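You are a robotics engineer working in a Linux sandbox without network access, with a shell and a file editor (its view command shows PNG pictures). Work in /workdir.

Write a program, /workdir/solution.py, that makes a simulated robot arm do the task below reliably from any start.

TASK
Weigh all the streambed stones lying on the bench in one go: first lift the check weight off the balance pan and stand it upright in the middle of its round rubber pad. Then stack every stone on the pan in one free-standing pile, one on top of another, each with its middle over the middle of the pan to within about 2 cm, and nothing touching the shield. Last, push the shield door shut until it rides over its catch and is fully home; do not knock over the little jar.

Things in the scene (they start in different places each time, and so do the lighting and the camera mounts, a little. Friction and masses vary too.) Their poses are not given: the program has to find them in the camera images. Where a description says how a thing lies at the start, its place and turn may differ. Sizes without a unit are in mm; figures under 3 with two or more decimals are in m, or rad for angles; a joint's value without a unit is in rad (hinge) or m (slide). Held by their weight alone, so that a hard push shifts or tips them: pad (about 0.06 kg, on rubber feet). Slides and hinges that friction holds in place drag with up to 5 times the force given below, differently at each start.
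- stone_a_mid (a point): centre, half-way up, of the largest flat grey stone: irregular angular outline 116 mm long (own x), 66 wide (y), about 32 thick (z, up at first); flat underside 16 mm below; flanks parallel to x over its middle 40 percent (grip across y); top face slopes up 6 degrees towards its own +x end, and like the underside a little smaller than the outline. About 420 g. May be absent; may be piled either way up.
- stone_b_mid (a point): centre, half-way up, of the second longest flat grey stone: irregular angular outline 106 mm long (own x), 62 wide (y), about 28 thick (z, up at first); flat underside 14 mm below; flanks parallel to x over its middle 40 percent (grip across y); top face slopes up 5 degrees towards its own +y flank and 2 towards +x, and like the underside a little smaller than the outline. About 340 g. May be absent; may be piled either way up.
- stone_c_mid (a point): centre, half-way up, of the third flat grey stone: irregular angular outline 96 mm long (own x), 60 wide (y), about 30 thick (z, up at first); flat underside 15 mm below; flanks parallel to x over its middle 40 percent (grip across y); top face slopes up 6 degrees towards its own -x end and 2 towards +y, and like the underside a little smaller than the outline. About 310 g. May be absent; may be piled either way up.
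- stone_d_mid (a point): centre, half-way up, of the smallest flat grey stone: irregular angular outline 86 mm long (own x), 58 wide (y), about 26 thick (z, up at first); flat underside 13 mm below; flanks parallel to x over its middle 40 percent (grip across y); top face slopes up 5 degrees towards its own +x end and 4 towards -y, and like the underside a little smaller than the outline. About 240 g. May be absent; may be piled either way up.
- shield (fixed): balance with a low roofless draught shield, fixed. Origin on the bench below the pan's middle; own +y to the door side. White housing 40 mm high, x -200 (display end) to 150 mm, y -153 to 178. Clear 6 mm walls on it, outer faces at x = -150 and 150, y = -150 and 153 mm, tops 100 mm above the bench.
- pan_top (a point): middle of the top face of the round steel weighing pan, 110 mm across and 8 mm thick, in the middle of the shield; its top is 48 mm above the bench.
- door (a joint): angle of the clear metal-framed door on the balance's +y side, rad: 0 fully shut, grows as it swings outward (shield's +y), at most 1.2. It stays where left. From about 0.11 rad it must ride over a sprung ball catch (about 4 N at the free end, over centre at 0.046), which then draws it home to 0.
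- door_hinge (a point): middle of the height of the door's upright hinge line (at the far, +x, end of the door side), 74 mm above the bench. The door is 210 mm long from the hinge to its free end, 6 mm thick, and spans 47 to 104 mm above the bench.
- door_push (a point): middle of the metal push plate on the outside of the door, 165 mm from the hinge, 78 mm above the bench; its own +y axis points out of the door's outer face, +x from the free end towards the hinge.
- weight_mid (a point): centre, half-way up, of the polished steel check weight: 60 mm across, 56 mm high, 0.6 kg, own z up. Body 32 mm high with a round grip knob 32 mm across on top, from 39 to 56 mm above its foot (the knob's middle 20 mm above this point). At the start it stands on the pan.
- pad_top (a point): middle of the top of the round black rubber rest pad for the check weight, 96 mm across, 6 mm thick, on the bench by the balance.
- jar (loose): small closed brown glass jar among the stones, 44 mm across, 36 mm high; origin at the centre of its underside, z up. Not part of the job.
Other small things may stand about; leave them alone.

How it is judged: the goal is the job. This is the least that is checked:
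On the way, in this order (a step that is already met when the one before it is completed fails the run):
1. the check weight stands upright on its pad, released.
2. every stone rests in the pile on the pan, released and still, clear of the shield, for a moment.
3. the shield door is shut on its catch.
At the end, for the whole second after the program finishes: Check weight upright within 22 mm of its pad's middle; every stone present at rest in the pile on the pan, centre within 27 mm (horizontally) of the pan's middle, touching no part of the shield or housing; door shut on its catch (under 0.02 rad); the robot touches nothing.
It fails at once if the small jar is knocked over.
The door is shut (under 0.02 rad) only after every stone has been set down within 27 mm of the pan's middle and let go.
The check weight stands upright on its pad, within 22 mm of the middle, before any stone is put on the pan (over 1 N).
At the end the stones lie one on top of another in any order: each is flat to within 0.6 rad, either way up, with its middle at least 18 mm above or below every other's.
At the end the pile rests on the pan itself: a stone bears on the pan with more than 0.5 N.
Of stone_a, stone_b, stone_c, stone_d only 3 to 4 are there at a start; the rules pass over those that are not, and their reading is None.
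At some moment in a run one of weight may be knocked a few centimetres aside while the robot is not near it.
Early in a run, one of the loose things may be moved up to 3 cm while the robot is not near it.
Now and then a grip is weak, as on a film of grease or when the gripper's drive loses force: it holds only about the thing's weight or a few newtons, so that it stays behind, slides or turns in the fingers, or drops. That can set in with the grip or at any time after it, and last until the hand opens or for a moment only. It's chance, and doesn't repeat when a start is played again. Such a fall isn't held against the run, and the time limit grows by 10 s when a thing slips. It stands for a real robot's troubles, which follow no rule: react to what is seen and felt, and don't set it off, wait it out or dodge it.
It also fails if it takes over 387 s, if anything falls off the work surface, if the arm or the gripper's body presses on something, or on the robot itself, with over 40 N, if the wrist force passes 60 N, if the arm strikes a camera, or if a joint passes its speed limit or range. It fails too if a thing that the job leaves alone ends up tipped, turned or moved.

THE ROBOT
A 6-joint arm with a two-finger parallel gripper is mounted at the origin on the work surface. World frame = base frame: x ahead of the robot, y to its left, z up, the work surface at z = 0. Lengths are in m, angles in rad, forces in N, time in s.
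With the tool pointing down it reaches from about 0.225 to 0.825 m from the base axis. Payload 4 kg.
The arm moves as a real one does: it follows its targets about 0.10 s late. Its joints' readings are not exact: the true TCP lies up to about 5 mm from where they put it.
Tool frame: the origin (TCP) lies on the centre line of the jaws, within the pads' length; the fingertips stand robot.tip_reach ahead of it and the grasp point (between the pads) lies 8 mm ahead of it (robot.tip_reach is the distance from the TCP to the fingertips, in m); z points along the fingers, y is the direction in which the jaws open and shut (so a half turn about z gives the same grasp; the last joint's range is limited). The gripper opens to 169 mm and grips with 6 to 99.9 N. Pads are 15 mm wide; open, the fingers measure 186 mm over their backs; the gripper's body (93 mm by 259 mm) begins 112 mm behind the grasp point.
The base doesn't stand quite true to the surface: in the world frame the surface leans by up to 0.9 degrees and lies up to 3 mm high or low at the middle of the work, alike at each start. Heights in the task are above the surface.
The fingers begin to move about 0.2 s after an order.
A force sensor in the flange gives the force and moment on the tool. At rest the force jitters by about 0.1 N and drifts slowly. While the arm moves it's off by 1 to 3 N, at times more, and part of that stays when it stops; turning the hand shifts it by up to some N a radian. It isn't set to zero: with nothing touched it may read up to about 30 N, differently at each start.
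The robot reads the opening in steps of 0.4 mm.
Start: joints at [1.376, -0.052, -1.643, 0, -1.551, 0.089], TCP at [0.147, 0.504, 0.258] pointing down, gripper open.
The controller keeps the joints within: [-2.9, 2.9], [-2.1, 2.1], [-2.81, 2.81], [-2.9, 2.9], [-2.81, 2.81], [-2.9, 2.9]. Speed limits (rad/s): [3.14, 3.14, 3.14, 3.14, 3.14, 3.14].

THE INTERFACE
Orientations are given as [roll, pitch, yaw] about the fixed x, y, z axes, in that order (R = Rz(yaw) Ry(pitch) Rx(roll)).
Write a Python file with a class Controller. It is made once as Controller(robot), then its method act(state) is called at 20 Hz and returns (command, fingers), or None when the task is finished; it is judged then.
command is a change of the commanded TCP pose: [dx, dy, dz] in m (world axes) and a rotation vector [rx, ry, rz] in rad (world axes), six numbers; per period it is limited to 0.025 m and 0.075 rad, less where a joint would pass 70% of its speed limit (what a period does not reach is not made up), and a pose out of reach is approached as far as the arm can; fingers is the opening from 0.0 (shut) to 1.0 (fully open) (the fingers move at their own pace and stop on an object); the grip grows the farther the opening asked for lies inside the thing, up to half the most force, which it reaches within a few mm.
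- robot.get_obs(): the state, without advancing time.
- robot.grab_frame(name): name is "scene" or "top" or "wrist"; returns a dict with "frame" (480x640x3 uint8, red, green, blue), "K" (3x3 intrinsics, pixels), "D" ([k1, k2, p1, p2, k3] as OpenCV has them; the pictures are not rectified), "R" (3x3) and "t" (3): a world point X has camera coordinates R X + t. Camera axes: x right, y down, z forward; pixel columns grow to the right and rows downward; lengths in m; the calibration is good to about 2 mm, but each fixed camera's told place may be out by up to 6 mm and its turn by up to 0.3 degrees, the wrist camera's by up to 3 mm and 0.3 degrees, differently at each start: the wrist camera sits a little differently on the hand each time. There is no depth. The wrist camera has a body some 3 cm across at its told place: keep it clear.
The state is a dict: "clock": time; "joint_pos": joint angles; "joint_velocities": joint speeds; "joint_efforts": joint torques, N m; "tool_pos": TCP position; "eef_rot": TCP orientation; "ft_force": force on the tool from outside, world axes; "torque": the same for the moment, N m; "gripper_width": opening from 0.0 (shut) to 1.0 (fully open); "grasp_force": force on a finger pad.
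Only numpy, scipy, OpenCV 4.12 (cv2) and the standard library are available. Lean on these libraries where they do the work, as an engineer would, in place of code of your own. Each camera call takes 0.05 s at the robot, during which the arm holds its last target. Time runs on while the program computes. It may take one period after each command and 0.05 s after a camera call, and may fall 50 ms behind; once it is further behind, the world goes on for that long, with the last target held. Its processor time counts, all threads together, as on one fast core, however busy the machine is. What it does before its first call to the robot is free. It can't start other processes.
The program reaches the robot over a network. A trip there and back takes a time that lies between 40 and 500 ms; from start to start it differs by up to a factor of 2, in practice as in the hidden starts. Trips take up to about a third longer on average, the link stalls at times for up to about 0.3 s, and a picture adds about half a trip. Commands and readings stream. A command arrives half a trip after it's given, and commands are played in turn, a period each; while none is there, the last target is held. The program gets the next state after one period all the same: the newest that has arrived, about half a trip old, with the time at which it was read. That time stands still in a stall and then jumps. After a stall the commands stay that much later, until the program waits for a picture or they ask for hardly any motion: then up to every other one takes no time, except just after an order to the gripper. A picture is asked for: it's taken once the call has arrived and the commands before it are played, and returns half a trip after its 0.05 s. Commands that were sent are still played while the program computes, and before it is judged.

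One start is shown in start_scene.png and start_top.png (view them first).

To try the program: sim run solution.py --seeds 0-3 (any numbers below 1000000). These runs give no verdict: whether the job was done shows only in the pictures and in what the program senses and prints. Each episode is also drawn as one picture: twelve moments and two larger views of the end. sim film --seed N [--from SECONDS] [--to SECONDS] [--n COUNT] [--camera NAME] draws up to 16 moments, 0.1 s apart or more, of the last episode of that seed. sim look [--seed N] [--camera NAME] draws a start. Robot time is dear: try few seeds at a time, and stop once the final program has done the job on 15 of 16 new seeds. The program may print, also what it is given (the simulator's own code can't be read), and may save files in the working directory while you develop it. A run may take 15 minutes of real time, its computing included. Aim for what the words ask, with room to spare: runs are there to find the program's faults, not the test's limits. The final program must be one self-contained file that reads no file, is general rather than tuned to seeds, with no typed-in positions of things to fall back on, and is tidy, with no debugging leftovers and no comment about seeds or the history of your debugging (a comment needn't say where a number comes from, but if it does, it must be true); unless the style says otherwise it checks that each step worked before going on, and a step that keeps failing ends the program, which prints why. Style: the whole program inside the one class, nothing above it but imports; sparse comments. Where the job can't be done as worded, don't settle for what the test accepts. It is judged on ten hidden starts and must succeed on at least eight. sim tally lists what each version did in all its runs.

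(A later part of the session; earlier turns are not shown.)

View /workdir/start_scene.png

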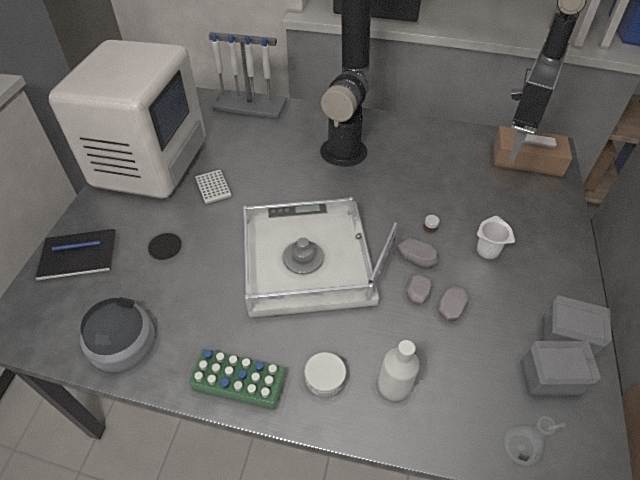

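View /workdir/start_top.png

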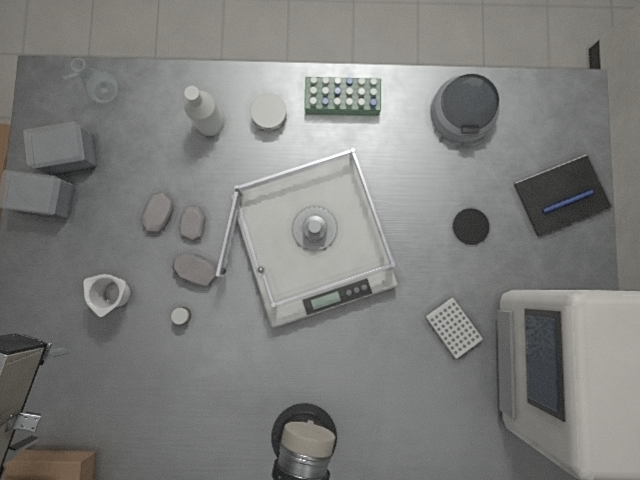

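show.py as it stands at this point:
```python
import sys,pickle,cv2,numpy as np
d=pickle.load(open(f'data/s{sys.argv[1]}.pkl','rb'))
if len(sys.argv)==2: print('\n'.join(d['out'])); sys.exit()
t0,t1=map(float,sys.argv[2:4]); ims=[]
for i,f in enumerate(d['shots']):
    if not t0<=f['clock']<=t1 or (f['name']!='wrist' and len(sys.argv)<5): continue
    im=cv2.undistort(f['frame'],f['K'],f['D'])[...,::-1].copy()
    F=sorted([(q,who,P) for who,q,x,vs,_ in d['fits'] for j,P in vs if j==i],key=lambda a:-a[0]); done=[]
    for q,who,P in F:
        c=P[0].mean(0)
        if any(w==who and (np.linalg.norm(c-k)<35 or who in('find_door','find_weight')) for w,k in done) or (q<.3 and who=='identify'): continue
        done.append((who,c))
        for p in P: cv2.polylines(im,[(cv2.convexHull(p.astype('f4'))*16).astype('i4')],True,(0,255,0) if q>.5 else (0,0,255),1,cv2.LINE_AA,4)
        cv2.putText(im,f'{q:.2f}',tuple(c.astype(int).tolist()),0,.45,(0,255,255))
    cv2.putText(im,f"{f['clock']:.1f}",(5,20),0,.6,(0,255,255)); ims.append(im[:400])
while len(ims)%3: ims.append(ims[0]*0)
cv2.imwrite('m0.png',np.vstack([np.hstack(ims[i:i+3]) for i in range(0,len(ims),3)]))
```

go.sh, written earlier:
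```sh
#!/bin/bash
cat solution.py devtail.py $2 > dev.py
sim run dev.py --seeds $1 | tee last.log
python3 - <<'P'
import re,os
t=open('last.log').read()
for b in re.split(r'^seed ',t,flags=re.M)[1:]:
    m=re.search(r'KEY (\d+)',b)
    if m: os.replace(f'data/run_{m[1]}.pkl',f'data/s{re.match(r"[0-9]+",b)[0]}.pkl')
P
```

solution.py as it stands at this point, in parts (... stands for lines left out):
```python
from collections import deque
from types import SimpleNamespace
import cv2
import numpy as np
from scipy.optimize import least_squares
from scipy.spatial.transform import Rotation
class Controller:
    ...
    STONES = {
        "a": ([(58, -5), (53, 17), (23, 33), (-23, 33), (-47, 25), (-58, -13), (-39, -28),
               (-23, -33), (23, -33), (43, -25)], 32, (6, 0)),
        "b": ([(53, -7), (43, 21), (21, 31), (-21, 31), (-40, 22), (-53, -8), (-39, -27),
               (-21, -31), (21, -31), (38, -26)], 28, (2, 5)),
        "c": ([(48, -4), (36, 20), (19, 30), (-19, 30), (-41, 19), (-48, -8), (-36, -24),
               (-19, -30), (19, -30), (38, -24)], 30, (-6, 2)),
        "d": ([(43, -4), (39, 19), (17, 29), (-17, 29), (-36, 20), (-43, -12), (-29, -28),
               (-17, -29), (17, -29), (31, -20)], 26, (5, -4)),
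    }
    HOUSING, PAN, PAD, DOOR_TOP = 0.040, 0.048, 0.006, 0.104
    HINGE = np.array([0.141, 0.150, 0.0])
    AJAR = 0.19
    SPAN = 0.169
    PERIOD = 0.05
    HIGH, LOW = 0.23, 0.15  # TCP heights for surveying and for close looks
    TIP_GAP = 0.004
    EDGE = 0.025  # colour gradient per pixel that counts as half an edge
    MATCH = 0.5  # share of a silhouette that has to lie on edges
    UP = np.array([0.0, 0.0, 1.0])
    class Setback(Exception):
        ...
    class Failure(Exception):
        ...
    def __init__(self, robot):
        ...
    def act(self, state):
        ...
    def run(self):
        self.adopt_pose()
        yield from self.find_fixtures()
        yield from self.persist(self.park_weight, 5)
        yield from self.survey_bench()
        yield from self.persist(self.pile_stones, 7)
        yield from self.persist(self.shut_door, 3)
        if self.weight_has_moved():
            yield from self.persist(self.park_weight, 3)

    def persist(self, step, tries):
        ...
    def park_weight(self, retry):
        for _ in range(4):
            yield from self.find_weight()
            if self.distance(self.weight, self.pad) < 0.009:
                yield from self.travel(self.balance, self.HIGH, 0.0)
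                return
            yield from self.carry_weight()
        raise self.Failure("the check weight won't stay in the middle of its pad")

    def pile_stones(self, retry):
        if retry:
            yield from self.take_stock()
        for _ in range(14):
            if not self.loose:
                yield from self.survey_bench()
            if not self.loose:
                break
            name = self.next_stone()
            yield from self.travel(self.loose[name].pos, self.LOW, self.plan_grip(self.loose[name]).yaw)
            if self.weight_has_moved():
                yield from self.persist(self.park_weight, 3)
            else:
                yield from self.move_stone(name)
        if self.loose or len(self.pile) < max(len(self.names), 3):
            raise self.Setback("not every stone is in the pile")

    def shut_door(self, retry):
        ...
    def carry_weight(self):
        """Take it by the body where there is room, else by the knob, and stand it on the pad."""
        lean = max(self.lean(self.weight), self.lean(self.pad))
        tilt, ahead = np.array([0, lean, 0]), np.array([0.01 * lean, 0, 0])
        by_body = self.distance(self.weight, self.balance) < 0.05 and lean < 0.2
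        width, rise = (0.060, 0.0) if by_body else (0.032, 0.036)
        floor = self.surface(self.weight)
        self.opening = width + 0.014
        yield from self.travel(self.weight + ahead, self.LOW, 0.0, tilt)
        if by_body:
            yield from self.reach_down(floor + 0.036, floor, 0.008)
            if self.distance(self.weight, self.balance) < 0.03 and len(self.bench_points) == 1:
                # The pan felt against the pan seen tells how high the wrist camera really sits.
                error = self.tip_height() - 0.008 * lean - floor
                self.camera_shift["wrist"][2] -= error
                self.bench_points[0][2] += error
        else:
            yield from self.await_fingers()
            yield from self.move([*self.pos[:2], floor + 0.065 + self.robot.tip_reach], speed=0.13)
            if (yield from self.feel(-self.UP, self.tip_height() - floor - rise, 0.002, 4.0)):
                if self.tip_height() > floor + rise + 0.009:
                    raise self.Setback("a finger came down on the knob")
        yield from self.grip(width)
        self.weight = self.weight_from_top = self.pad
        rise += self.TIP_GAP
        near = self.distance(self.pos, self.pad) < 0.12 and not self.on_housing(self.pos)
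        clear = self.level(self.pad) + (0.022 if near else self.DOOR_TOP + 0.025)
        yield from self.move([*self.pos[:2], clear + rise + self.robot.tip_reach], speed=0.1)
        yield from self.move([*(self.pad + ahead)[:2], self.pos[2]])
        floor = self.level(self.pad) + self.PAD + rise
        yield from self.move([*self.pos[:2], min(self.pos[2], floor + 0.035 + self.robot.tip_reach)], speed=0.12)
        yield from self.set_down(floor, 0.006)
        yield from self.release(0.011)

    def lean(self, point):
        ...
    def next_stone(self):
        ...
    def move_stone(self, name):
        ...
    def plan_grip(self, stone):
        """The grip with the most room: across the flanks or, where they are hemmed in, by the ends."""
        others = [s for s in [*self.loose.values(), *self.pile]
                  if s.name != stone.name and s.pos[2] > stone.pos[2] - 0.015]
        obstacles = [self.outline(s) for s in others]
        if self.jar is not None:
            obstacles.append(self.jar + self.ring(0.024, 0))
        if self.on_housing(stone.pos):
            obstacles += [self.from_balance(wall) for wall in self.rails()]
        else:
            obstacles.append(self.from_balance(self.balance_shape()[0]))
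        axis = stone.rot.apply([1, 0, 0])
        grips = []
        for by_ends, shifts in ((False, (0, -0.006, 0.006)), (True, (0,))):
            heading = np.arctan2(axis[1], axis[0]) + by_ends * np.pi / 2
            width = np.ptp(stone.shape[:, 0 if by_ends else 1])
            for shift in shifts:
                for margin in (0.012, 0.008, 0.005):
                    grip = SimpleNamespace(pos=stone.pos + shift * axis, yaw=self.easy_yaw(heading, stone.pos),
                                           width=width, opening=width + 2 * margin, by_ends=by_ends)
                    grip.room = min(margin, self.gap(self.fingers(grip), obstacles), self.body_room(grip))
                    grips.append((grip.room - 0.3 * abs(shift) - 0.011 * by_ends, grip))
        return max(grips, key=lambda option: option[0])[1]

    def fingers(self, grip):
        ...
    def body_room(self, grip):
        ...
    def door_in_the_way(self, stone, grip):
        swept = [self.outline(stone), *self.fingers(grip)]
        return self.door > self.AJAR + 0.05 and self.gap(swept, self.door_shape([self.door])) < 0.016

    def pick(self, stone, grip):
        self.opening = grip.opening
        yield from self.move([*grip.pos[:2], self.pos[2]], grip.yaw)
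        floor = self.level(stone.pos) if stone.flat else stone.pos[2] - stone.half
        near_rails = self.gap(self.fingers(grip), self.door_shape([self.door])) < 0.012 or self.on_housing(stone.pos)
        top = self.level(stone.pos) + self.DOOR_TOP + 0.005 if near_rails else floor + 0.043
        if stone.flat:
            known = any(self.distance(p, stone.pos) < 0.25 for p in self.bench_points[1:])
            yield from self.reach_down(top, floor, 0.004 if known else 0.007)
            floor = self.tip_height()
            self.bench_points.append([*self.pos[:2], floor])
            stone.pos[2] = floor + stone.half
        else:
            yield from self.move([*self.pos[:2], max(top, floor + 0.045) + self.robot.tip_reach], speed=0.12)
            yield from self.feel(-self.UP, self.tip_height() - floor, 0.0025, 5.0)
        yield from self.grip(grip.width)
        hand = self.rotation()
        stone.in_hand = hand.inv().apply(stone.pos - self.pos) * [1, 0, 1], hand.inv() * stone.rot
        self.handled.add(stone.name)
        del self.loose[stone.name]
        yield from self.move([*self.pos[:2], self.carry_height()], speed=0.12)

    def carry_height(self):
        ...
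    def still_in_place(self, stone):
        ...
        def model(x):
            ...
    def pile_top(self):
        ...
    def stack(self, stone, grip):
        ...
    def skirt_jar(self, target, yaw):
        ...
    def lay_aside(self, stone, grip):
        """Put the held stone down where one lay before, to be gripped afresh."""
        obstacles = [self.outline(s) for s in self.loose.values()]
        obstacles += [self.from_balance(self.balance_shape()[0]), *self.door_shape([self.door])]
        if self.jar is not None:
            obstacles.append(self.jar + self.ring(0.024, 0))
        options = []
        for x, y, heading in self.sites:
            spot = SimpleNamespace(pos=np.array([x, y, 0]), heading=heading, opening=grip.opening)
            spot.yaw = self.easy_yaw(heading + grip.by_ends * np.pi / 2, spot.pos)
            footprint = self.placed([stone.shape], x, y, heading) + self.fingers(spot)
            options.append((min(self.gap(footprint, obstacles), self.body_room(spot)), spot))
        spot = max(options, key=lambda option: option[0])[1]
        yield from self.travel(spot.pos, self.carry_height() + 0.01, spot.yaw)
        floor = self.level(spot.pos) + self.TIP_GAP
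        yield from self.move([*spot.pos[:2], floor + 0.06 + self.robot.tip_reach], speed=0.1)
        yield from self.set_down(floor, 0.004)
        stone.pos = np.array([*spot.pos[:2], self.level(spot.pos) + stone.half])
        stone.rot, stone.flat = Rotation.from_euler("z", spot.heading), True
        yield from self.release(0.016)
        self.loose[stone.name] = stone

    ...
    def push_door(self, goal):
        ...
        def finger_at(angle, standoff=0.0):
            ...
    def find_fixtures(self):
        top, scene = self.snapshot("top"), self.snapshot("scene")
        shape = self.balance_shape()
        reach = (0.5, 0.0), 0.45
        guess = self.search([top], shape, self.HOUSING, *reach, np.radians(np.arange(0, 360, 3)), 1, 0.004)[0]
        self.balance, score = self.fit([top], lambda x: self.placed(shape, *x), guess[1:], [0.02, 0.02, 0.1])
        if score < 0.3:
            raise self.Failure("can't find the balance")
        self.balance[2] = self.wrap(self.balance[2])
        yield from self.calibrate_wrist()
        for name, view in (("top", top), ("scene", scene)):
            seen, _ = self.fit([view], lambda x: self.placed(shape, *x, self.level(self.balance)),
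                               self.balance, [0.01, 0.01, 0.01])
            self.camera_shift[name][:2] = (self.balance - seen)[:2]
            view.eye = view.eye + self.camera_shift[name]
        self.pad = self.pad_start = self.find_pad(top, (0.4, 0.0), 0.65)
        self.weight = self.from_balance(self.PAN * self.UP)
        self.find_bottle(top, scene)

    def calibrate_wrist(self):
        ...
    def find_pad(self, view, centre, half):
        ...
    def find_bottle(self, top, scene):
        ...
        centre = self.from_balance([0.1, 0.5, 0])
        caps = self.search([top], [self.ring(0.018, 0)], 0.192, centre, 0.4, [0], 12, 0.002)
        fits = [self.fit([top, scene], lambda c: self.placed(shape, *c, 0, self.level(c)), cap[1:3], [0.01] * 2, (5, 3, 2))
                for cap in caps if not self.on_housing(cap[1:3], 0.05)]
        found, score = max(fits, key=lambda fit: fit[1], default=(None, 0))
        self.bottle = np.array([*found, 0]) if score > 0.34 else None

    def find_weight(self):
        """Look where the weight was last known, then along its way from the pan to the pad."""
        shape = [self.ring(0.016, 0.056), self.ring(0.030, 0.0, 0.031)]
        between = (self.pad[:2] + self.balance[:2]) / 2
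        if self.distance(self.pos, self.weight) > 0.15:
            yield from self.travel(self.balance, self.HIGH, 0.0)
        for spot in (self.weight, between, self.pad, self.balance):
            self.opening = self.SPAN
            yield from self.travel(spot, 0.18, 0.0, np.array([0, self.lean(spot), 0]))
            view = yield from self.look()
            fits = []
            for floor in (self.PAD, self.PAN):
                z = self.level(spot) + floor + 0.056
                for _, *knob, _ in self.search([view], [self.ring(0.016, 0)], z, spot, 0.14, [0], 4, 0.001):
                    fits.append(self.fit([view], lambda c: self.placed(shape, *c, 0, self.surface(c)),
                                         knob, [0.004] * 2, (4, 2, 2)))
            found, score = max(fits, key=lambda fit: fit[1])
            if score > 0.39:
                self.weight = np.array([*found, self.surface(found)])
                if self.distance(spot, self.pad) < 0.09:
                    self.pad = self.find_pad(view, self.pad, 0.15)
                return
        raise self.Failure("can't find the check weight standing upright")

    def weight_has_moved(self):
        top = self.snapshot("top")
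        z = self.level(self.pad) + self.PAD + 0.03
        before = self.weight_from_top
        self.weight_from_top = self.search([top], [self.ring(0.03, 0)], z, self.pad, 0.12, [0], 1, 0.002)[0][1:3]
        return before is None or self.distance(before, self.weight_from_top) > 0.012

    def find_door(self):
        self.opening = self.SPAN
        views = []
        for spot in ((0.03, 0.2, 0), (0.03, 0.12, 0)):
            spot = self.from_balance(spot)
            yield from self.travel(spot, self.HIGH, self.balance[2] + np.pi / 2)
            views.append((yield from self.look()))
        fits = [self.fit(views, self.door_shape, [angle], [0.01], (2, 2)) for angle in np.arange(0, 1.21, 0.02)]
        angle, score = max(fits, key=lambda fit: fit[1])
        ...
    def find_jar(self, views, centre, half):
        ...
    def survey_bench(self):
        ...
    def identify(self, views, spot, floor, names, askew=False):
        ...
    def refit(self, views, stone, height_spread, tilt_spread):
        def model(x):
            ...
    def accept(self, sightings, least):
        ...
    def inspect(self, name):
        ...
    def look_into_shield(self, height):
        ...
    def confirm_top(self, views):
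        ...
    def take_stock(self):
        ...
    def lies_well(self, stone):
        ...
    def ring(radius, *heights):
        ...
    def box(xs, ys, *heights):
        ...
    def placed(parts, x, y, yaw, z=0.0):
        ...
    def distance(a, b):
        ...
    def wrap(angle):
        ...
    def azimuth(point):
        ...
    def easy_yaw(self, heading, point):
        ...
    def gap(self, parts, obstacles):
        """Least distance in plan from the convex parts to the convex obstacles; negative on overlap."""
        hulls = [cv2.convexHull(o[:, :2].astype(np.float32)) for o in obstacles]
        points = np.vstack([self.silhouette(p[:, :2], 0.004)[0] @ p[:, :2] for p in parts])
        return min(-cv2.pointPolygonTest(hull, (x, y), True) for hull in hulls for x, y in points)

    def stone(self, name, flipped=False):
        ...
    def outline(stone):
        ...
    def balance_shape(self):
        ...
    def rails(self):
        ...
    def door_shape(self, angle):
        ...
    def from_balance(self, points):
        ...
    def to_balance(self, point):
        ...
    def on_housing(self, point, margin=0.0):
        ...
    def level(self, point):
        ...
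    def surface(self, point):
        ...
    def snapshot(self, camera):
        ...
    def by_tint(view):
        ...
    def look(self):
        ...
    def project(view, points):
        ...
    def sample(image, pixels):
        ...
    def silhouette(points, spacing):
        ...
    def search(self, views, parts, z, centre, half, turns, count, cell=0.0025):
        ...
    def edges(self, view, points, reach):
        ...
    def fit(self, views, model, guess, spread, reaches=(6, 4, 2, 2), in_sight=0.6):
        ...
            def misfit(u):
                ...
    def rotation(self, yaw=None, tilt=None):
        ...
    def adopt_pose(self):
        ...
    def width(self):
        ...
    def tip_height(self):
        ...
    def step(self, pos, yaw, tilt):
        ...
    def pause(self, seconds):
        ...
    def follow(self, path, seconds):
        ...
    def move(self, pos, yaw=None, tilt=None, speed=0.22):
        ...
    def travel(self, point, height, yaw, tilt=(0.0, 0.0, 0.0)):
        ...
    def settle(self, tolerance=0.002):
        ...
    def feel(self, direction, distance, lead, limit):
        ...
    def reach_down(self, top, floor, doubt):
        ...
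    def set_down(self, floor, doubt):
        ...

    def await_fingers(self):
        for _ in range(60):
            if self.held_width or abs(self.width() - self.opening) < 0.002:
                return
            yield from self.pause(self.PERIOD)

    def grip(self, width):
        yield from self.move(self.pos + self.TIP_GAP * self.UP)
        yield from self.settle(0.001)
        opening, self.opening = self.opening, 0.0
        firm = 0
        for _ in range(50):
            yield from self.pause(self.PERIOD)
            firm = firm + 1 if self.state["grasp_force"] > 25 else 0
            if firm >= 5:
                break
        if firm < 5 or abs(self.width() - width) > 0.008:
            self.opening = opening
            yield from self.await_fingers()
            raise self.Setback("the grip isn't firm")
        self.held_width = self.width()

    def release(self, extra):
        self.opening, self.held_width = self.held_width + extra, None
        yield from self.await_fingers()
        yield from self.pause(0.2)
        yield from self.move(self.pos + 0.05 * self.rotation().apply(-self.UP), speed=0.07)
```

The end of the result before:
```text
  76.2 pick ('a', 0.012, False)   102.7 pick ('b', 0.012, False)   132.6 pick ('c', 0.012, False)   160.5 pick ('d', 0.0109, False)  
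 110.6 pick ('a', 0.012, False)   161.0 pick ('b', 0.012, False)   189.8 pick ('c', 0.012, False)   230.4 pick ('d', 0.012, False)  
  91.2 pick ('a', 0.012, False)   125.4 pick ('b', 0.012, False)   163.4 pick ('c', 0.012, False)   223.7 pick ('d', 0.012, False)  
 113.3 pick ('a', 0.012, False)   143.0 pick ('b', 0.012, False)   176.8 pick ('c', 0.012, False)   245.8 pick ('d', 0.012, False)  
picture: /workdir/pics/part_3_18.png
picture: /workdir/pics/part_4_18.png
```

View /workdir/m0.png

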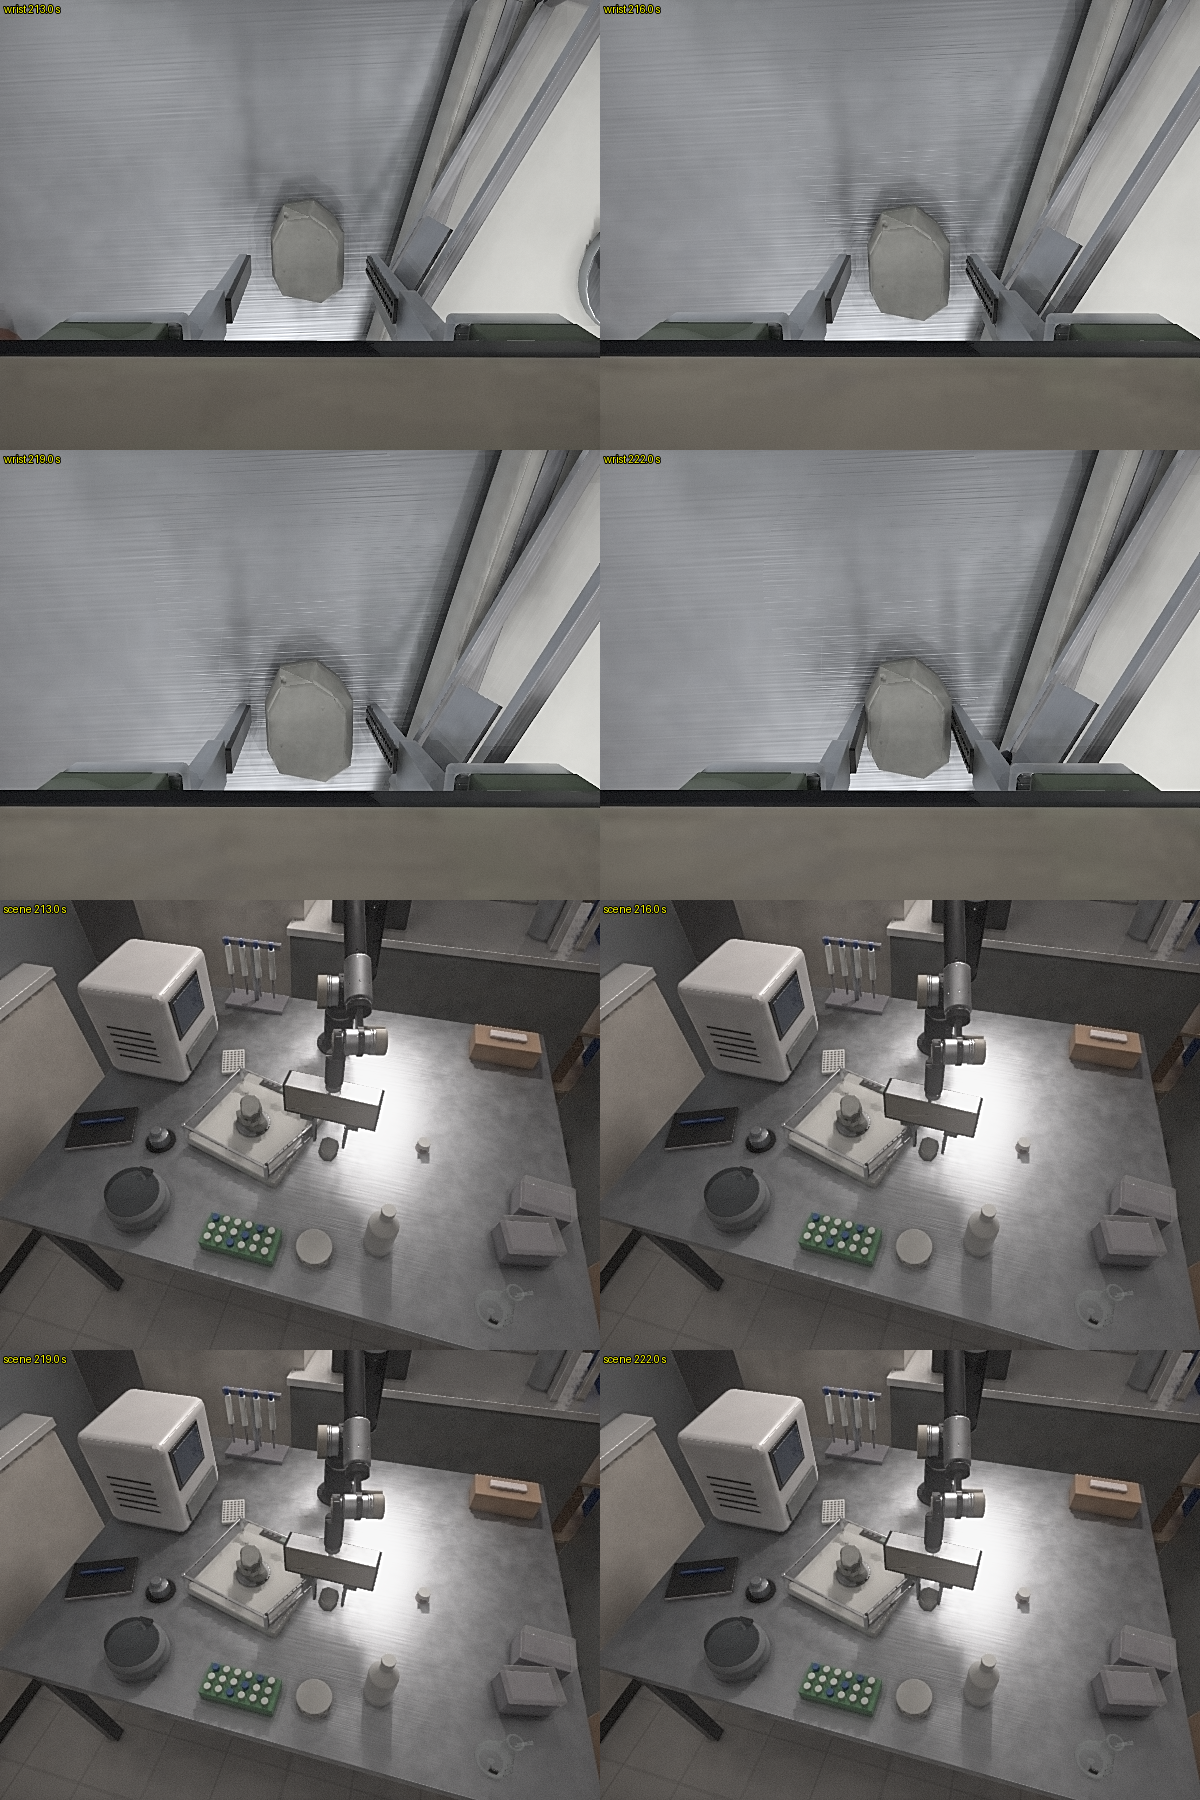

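```bash
cd /workdir; cp solution.py v3.py; python3 - <<'E'
import re
s=open('/workdir/solution.py').read()
def R(a,b):
    global s
    assert s.count(a)==1,(s.count(a),a); s=s.replace(a,b)
def F(name,new):
    global s
    i=s.index(f'    def {name}(')
    m=re.search(r'\n\n    (def |@|# ---)',s[i:]); s=s[:i]+new.strip('\n')+(s[i+m.start():] if m else '\n')
R("AJAR = 0.19","AJAR = 0.165  # door angle that is out of the way, yet short of the catch")
F('find_weight','''
    def find_weight(self):
        """Look where the weight was last known or let go, then along its way from the pan to the pad."""
        shape = [self.ring(0.016, 0.056), self.ring(0.030, 0.0, 0.031)]

        def standing(x):
            return [Rotation.from_rotvec([*x[2:], 0]).apply(p) + [*x[:2], self.surface(x)] for p in shape]

        last = self.pos if self.weight is None else self.weight
        if self.distance(self.pos, last) > 0.15:
            yield from self.travel(self.balance, self.HIGH, 0.0)
        for spot in (last, (self.pad[:2] + self.balance[:2]) / 2, self.pad, self.balance):
            self.opening = self.SPAN
            yield from self.travel(spot, 0.18, 0.0, [0, self.lean(spot), 0])
            view = yield from self.look()
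            knobs = [peak[1:3] for floor in (self.PAD, self.PAN) for peak in self.search(
                [view], [self.ring(0.016, 0)], self.level(spot) + floor + 0.056, spot, 0.16, [0], 4, 0.001)]
            # It may be tipped a little on the rim of the pan or the pad.
            for tip, least in ((1e-4, 0.5), (0.07, 0.58)):
                x, score = max((self.fit([view], standing, [*knob, 0, 0], [0.004, 0.004, tip, tip], (4, 2, 2))
                                for knob in knobs), key=lambda fit: fit[1])
                if score > least:
                    self.weight = np.array([*standing(x)[0].mean(0)[:2], self.surface(x)])
                    if self.distance(self.weight, self.pad) < 0.14 and not self.on_housing(self.weight):
                        self.pad = self.find_pad(view, self.weight, 0.19)
                    return
        raise self.Failure("can't find the check weight standing upright")
''')
F('weight_has_moved','''
    def weight_has_moved(self):
        top = self.snapshot("top")
        z = self.level(self.pad) + self.PAD + 0.03
        score, *seen, _ = self.search([top], [self.ring(0.03, 0)], z, self.pad, 0.17, [0], 1, 0.002)[0]
        moved = self.distance(seen, self.weight_from_top) > 0.012
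        self.weight_from_top = seen
        if moved and score > 0.65:
            self.weight = seen
        return moved
''')
R("        self.weight = self.weight_from_top = self.pad\n","        self.weight, self.weight_from_top = None, self.pad\n")
R("self.pad = self.pad_start = self.find_pad(top, (0.4, 0.0), 0.65)","self.pad = self.pad_start = self.weight_from_top = self.find_pad(top, (0.4, 0.0), 0.65)")
R("yield from self.move([*(self.pad + ahead)[:2], self.pos[2]])","yield from self.move([*(self.pad + ahead)[:2], self.pos[2]], speed=0.15)")
F('fingers','''
    def fingers(self, grip, at_roots=False):
        half = grip.opening / 2
        wide, thick = (0.02, 0.014) if at_roots else (0.009, 0.0085)
        pair = [self.box((-wide, wide), (side * half, side * (half + thick)), 0) for side in (-1, 1)]
        return self.placed(pair, *grip.pos[:2], grip.yaw)
''')
F('body_room','''
    def upper_room(self, grip):
        """Room for the hand's body beside tall things, and for the fingers' roots beside the ajar door."""
        body = self.placed([self.box((-0.047, 0.047), (-0.13, 0.13), 0)], *grip.pos[:2], grip.yaw)
        tall = [self.outline(s) for s in self.pile if s.pos[2] + s.half > grip.pos[2] + 0.095]
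        if self.bottle is not None:
            tall.append(self.bottle + self.ring(0.036, 0))
        door = self.door_shape([min(self.door, self.AJAR)])
        return min(self.gap(body, tall), self.gap(self.fingers(grip, at_roots=True), door) + 0.006)
''')
s=s.replace("self.body_room(","self.upper_room(")
R("for hull in hulls for x, y in points)","for hull in hulls for x, y in points) if hulls else np.inf")
R("swept = [self.outline(stone), *self.fingers(grip)]","swept = [self.outline(stone), *self.fingers(grip, at_roots=True)]")
R("self.door_shape([self.door])) < 0.016","self.door_shape([self.door])) < 0.012")
R("""        near_rails = self.gap(self.fingers(grip), self.door_shape([self.door])) < 0.012 or self.on_housing(stone.pos)
        top = self.level(stone.pos) + self.DOOR_TOP + 0.005 if near_rails else floor + 0.043
""","""        rails = self.door_shape([self.door]) + [self.from_balance(rail) for rail in self.rails()]
        near_rails = self.gap(self.fingers(grip), rails) < 0.01
        top = max(floor + 0.043, (self.level(stone.pos) + self.DOOR_TOP + 0.005) * near_rails)
""")
R("max(top, floor + 0.045) + self.robot.tip_reach","top + 0.01 + self.robot.tip_reach")
F('grip','''
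    def grip(self, width):
        """Lift the fingertips off the surface and close; a grip that feels weak is taken afresh."""
        yield from self.move(self.pos + self.TIP_GAP * self.UP)
        yield from self.settle(0.001)
        opening = self.opening
        for _ in range(3):
            self.opening, firm = 0.0, 0
            for _ in range(45):
                yield from self.pause(self.PERIOD)
                firm = firm + 1 if self.state["grasp_force"] > 35 else 0
                if firm == 6:
                    break
            fits = abs(self.width() - width) < 0.008
            if firm == 6 and fits:
                self.held_width = self.width()
                return
            self.opening = opening
            yield from self.await_fingers()
            if not fits:
                raise self.Setback("the fingers didn't close on what was expected")
            print("The grip is weak; gripping again.")
        raise self.Setback("the grip stays weak")
''')
open('/workdir/solution.py','w').write(s)
E
cat > inject.py <<'E'
import hashlib
def _inj(s,r):
    if not hasattr(s,'mode'):
        key=int(s.shots[0]['frame'].astype(int).sum()) if s.shots else None
        if key is None: return r
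        s.mode=MODES(key); s.fired=0; s.hold=0; print('mode',s.mode)
    what,n,cond=s.mode
    if not s.fired and s.held_width and s.balance is not None:
        stone=len(s.handled)>0 and s.weight is not None
        l=s.to_balance(s.pos); h=s.pos[2]-s.pile_top()[0][2]
        if (what=='stone')==stone and len(s.pile)==n and cond(l,h): s.fired=1; s.hold=12; print('INJECT',s.state['clock'],l.round(3),round(h,3))
    if s.hold: s.hold-=1; return r[0],min(1,r[1]+.6)
    return r
Controller.INJECT=_inj
E
cat inject.py > i1.py; cat >> i1.py <<'E'
_M=[('stone',1,lambda l,h:np.hypot(l[0],l[1])<.11),('stone',2,lambda l,h:np.hypot(l[0],l[1])<.002 and h<.05),('stone',1,lambda l,h:l[1]<.2),('weight',0,lambda l,h:l[1]<-.07)]
def MODES(key):
    import os
    for i in range(100):
        try: os.close(os.open(f'data/slot{i}',os.O_CREAT|os.O_EXCL)); print('slot',i); return _M[i%len(_M)]
        except FileExistsError: pass
E
rm -f data/slot*; time ./go.sh 4,5,7,8 i1.py
```

```text
seed 4: ran (385.66 s, 5.42 s of it while the program computed)
  peaks (forces smoothed over 0.04 s; joint_speed as a share of its limit): {'wrist_N': 11.14, 'joint_speed': 0.53}
  printed:
    slot 3
    mode ('weight', 0, <function <lambda> at 0x7f66ca907060>)
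    INJECT 27.5583 [-0.024 -0.07   0.   ] 0.104
    29 s, park_weight: the load slipped out of the fingers
    KEY 124699848
     384.0 END pile [('a', [0.0001, -0.0004]), ('b', [-0.0005, 0.0011])] door 0.6902408078160202 w [-0.0007 -0.0002  0.    ]
seed 5: ran (317.28 s, 7.67 s of it while the program computed)
  peaks (forces smoothed over 0.04 s; joint_speed as a share of its limit): {'wrist_N': 10.63, 'joint_speed': 0.44}
  printed:
    slot 2
    mode ('stone', 1, <function <lambda> at 0x7f28c0b12fc0>)
    INJECT 120.4417 [-0.04  0.2   0.  ] 0.086
    122 s, pile_stones: the load slipped out of the fingers
    167 s, pile_stones: the fingers didn't close on what was expected
    Done.
    KEY 90298512
     314.6 END pile [('a', [-0.0027, 0.0017]), ('c', [0.0001, -0.0004]), ('d', [-0.0013, 0.0015])] door 0.005501577156767617 w [-0.0013 -0.0015  0.    ]
seed 7: ran (282.95 s, 5.46 s of it while the program computed)
  peaks (forces smoothed over 0.04 s; joint_speed as a share of its limit): {'wrist_N': 9.59, 'joint_speed': 0.49}
  printed:
    slot 0
    mode ('stone', 1, <function <lambda> at 0x7fd2f670ae80>)
    INJECT 133.7833 [-0.019  0.106  0.   ] 0.086
    135 s, pile_stones: the load slipped out of the fingers
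    Done.
    KEY 123368874
     280.6 END pile [('a', [0.0019, 0.0018]), ('b', [0.0017, 0.0014]), ('c', [0.0017, -0.0021])] door 0.0012848122499200993 w [0.0034 0.0005 0.    ]
seed 8: ran (269.92 s, 7.28 s of it while the program computed)
  peaks (forces smoothed over 0.04 s; joint_speed as a share of its limit): {'wrist_N': 24.13, 'joint_speed': 0.43}
  printed:
    slot 1
    mode ('stone', 2, <function <lambda> at 0x7efcee302f20>)
    INJECT 179.2583 [-0. -0.  0.] 0.049
    181 s, pile_stones: the load slipped out of the fingers
    Done.
    KEY 105759019
     267.5 END pile [('a', [0.0005, 0.001]), ('b', [-0.0007, 0.0038]), ('d', [-0.0003, 0.0017])] door 0.006916745040795683 w [-0.0032 -0.002   0.    ]
seed 4 drawn, picture: /workdir/pics/film_62_4.png
seed 5 drawn, picture: /workdir/pics/film_62_5.png
seed 7 drawn, picture: /workdir/pics/film_62_7.png
seed 8 drawn, picture: /workdir/pics/film_62_8.png
4 run

real	5m29.300s
user	0m0.043s
sys	0m0.012s
```

```bash
cd /workdir; python3 show.py 4 | grep -v -e calib -e find_fix -e still_in| cut -c1-130 | head -90; for a in "5 120 215" "7 133 205" "8 179 230"; do set -- $a; echo == $1; python3 show.py $1 | awk -v a=$2 -v b=$3 '$1>a && $1<b' | cut -c1-140; done
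```

View /workdir/pics/film_62_4.png

```text
  12.3 find_bottle [0.8699 0.2789 0.    ] [0.58, 0.27, 0.25, 0.25, 0.25, 0.24]
  16.2 find_weight (array([ 0.5376, -0.0144,  0.0398]), array([ 0.4718, -0.4757, -0.0022])) 
  23.8 reach_down touch-floor 5.7 
  25.6 grip (0.06, 0.0592, 49.9) 
  32.8 find_weight (array([ 0.5229, -0.1234,  0.0365]), array([ 0.4718, -0.4757, -0.0022])) 
  44.6 grip (0.032, 0.0309, 50.0) 
  59.0 set_down touch-floor 1.7 
  60.9 release  
  62.5 find_weight (array([ 0.4706, -0.4759,  0.0025]), array([ 0.4651, -0.4594,  0.0025])) 
  74.2 grip (0.032, 0.0309, 49.9) 
  82.7 set_down touch-floor 1.1 
  84.5 release  
  86.2 find_weight (array([ 0.4643, -0.4594,  0.0025]), array([ 0.465 , -0.4592,  0.0025])) 
  95.5 find_door 0.6902408078160202 [0.57, 0.56, 0.38, 0.36, 0.35, 0.35]
 105.1   id 1 [0.4144 0.2556 0.0158] ['c+0.34:0.91', 'b-2.75:0.64', 'b+0.34:0.54']
 105.1   id 2 [0.3825 0.3842 0.01  ] ['b+2.98:0.78', 'b-0.13:0.51', 'c-0.23:0.45']
 105.1   id 2 [0.4668 0.5351 0.0102] ['d-1.28:0.74', 'c+1.96:0.60', 'c-1.27:0.52']
 105.1   id 2 [0.585  0.3845 0.016 ] ['a+3.09:0.77', 'a-0.05:0.61', 'c+3.02:0.42']
 105.1   id 1 [0.7199 0.0941 0.0105] ['b-1.50:0.32', 'b+1.65:0.29', 'c-1.53:0.29']
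 105.1 find_jar [0.3058 0.3109 0.    ] [0.8, 0.78, 0.62, 0.39, 0.39, 0.37]
 105.1 survey_bench ['a', 'b', 'c', 'd'] 
 109.6 weight_has_moved False 
 110.3   id 1 [0.5852 0.384  0.0119] ['a+3.08:0.88', 'a-0.06:0.68']
 120.5 reach_down touch-floor -1.4 
 122.6 grip (np.float64(0.066), 0.0657, 49.9) 
 124.0 pick ('a', 0.012, False) 
 137.1 set_down touch-floor 1.9 
 139.0 release  
 142.1 confirm_top [ 0.0001 -0.0004 -0.0018  0.     -0.     -0.0399] 0.65
 144.8 weight_has_moved False 
 145.3   id 1 [0.3829 0.383  0.0119] ['b+2.99:0.89', 'b-0.13:0.51']
 145.3   id 1 [0.4157 0.2557 0.0132] ['c+0.34:0.74', 'c-2.78:0.49']
 145.3 find_jar [0.3054 0.3099 0.    ] [0.86, 0.53, 0.39, 0.3]
 155.1 reach_down touch-floor -1.3 
 157.1 grip (np.float64(0.062), 0.0617, 49.9) 
 158.5 pick ('b', 0.012, False) 
 172.2 set_down touch-floor -0.1 
 174.2 release  
 177.7 confirm_top [-0.0005  0.0011  0.     -0.     -0.     -0.0082] 0.61
 180.6 weight_has_moved False 
 181.1   id 1 [0.4149 0.2543 0.0098] ['c+0.35:0.81', 'c-2.81:0.49']
 181.1 find_jar [0.3048 0.31   0.    ] [0.87, 0.48, 0.37, 0.27]
 190.4 reach_down touch-floor 0.5 
 192.3 grip (np.float64(0.06), 0.0596, 49.9) 
 193.9 pick ('c', 0.012, False) 
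 210.8 set_down touch-floor 1.2 
 212.7 release  
 212.7 lay_aside  
 213.6 weight_has_moved False 
 215.0   id 1 [0.5851 0.3843 0.0119] ['c-0.05:0.85', 'c+3.08:0.69', 'c-0.09:0.53']
 224.7 reach_down touch-floor 0.1 
 226.8 grip (np.float64(0.06), 0.0596, 50.0) 
 228.3 pick ('c', 0.012, False) 
 244.3 set_down touch-floor 1.0 
 246.2 release  
 246.2 lay_aside  
 247.1 weight_has_moved False 
 248.5   id 1 [0.5846 0.3845 0.0112] ['c-0.04:0.85', 'c+3.09:0.68', 'c-0.10:0.56']
 257.8 reach_down touch-floor -0.0 
 259.9 grip (np.float64(0.06), 0.0596, 49.9) 
 261.5 pick ('c', 0.012, False) 
 277.6 set_down touch-floor 1.0 
 279.4 release  
 279.4 lay_aside  
 280.3 weight_has_moved False 
 282.0   id 1 [0.5852 0.3843 0.0114] ['c-0.04:0.84', 'c+3.08:0.70', 'c-0.09:0.56']
 291.6 reach_down touch-floor 0.0 
 293.6 grip (np.float64(0.06), 0.0596, 49.9) 
 295.2 pick ('c', 0.012, False) 
 309.3 set_down touch-floor 0.8 
 311.2 release  
 311.2 lay_aside  
 312.1 weight_has_moved False 
 313.5   id 1 [0.5848 0.3844 0.0115] ['c-0.05:0.84', 'c+3.07:0.67', 'c-0.10:0.57']
 322.8 reach_down touch-floor 0.0 
 324.8 grip (np.float64(0.06), 0.0596, 49.9) 
 326.4 pick ('c', 0.012, False) 
 342.3 set_down touch-floor 1.1 
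 344.2 release  
 344.2 lay_aside  
 345.1 weight_has_moved False 
 346.5   id 1 [0.5849 0.3843 0.011 ] ['c-0.05:0.86', 'c+3.07:0.69', 'c+3.09:0.53']
 356.0 reach_down touch-floor 0.0 
 358.0 grip (np.float64(0.06), 0.0596, 49.9) 
 359.6 pick ('c', 0.012, False) 
 375.7 set_down touch-floor 1.0 
 377.5 release  
 377.5 lay_aside  
 378.5 weight_has_moved False 
 379.9   id 1 [0.585  0.3843 0.0112] ['c-0.05:0.86', 'c+3.08:0.72', 'c-0.10:0.54']
== 5
 125.4   id 2 [0.5223 0.1389 0.0551] ['c+1.84:0.85', 'c-1.32:0.69', 'c+1.84:0.66']
 125.4   id 2 [ 0.5519 -0.0136  0.0861] ['c-0.09:0.48', 'c+3.04:0.45', 'c-0.04:0.39']
 125.4   id 2 [0.4416 0.1124 0.0485] ['c-2.95:0.48', 'c-2.95:0.45', 'c+0.23:0.43']
 125.4   id 2 [ 0.5547 -0.0119  0.0924] ['c-0.04:0.41', 'c+0.01:0.41', 'c-3.14:0.40']
 125.4   id 2 [0.534  0.129  0.0883] ['c-1.29:0.50', 'c+1.80:0.49', 'c+1.91:0.42']
 125.4   id 2 [0.474  0.0993 0.1088] ['c+0.16:0.52', 'c+0.23:0.50', 'c-2.92:0.48']
 125.4 confirm_top [-0.0001  0.0005  0.0057 -0.      0.      0.0254] 0.64
 125.4 take_stock (['a'], {'d': array([0.4679, 0.2773, 0.014 ]), 'c': array([0.5223, 0.1389, 0.0551])}) 
 129.1 weight_has_moved False 
 141.4 find_door 0.17997227787116454 [0.61, 0.51, 0.47, 0.45, 0.45, 0.4]
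 141.4 push_door (0.165,) 
 146.6 weight_has_moved True 
 152.7 find_weight (array([ 0.5311, -0.3994,  0.0039]), array([ 0.5327, -0.3979,  0.0039])) 
 158.3 weight_has_moved False 
 171.7   id 2 [ 0.5471 -0.0187  0.0914] ['c+3.06:0.42', 'c+3.09:0.42', 'c-0.01:0.41']
 171.7   id 2 [0.5218 0.1059 0.054 ] ['c+1.92:0.83', 'c-1.25:0.71', 'c-1.17:0.68']
 171.7   id 2 [0.4279 0.0956 0.0806] ['c+0.13:0.55', 'c-2.83:0.53', 'c-2.87:0.53']
 171.7   id 2 [ 0.5516 -0.0193  0.1097] ['c+3.08:0.55', 'c+3.09:0.47', 'c-0.06:0.42']
 171.7   id 2 [0.5244 0.0994 0.0619] ['c-1.25:0.57', 'c+1.86:0.44', 'c-1.24:0.42']
 171.7   id 2 [0.4504 0.0739 0.1275] ['c-2.97:0.53', 'c+0.14:0.52', 'c-0.07:0.51']
 171.7 confirm_top [-0.0009 -0.0025  0.0031  0.      0.     -0.005 ] 0.76
 171.7 take_stock (['a'], {'d': array([0.4679, 0.2773, 0.014 ]), 'c': array([0.5218, 0.1059, 0.054 ])}) 
 173.9 weight_has_moved False 
 186.1 grip (np.float64(0.06), 0.0596, 49.9) 
 187.3 pick ('c', 0.0115, False) 
 205.1 set_down touch-floor 3.7 
 206.9 release  
 206.9 lay_aside  
 212.9 confirm_top [-0.0023  0.0027  0.0037  0.      0.      0.0245] 0.65
 212.9 take_stock (['a'], {'d': array([0.4679, 0.2773, 0.014 ]), 'c': array([0.3933, 0.4257, 0.0087])}) 
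== 7
 135.0 still_in_place [ 0.0033  0.0009  0.      0.1204 -0.0494] 0.46
 138.6   id 2 [ 0.4557 -0.1134  0.0511] ['b+2.43:0.77', 'b-0.68:0.72', 'b-0.74:0.62']
 138.6   id 2 [ 0.5179 -0.2045  0.0814] ['b+1.92:0.58', 'b-1.19:0.53', 'b+1.98:0.49']
 138.6   id 2 [ 0.6553 -0.1436  0.0604] ['b+1.33:0.37', 'b-1.73:0.34', 'b+1.44:0.32']
 138.6   id 2 [ 0.5175 -0.2025  0.0859] ['b-1.20:0.55', 'b+1.92:0.50', 'b+1.93:0.48']
 138.6   id 2 [ 0.4564 -0.1139  0.0568] ['b+2.39:0.59', 'b-0.74:0.56', 'b-0.69:0.56']
 138.6   id 2 [ 0.6272 -0.3021  0.0728] ['b-1.72:0.37', 'b-1.93:0.36', 'b+1.46:0.36']
 138.6 confirm_top [ 0.0016  0.002   0.0053 -0.     -0.     -0.0218] 0.7
 138.6 take_stock (['a'], {'c': array([0.5111, 0.2013, 0.0123]), 'b': array([ 0.4557, -0.1134,  0.0511])}) 
 142.0 weight_has_moved False 
 151.4 grip (np.float64(0.062), 0.0617, 49.9) 
 152.6 pick ('b', 0.012, False) 
 167.2 set_down touch-floor 0.8 
 168.9 release  
 168.9 lay_aside  
 175.6 confirm_top [-0.0004 -0.0004  0.0041 -0.      0.     -0.0258] 0.73
 175.6 take_stock (['a'], {'c': array([0.5111, 0.2013, 0.0123]), 'b': array([0.4899, 0.4804, 0.0082])}) 
 179.5 weight_has_moved False 
 179.9   id 1 [0.4897 0.4803 0.0127] ['b-2.12:0.68', 'b+1.04:0.47', 'b+1.03:0.42']
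 187.2 reach_down touch-floor -0.2 
 189.0 grip (np.float64(0.062), 0.0617, 49.9) 
 190.5 pick ('b', 0.012, False) 
 190.8 still_in_place [ 0.0003 -0.0006 -0.0025  0.0002  0.0111] 0.76
 194.8 still_in_place [ 0.0053 -0.0019 -0.0029  0.0681 -0.0503] 0.74
 200.9 set_down touch-floor 6.3 
 202.7 release  
== 8
 184.2   id 2 [ 0.5009 -0.0966  0.0896] ['d+1.22:0.46', 'd+1.13:0.40', 'd-2.03:0.37']
 184.2   id 2 [ 0.3522 -0.006   0.0702] ['d+1.59:0.30', 'd+1.69:0.28', 'd-1.60:0.25']
 184.2   id 2 [ 0.5727 -0.2267  0.0509] ['d-3.10:0.31', 'd-0.04:0.30', 'd-3.05:0.28']
 184.2   id 2 [ 0.4951 -0.0968  0.1222] ['d-1.88:0.80', 'd+1.29:0.55', 'd-1.73:0.53']
 184.2   id 2 [ 0.5362 -0.0109  0.1405] ['d-0.09:0.27', 'd-0.01:0.23', 'd+3.03:0.21']
 184.2   id 2 [ 0.5555 -0.1358  0.1242] ['d+1.50:0.26', 'd-1.56:0.23', 'd+1.44:0.22']
 184.2 take_stock (['a', 'b'], {'d': array([ 0.4951, -0.0968,  0.1222])}) 
 189.3 weight_has_moved False 
 198.9 grip (np.float64(0.058), 0.0574, 49.9) 
 199.5 pick ('d', 0.012, False) 
 211.5 set_down touch-floor 4.9 
 213.2 release  
 213.2 lay_aside  
 219.4 confirm_top [-0.0011  0.0036  0.0055  0.     -0.     -0.0324] 0.69
 219.4 take_stock (['a', 'b'], {'d': array([0.5428, 0.4599, 0.0075])}) 
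 222.7 weight_has_moved False 
 223.0   id 1 [0.543  0.4614 0.007 ] ['d-2.27:0.84', 'd-2.16:0.55', 'd+0.93:0.55']
```

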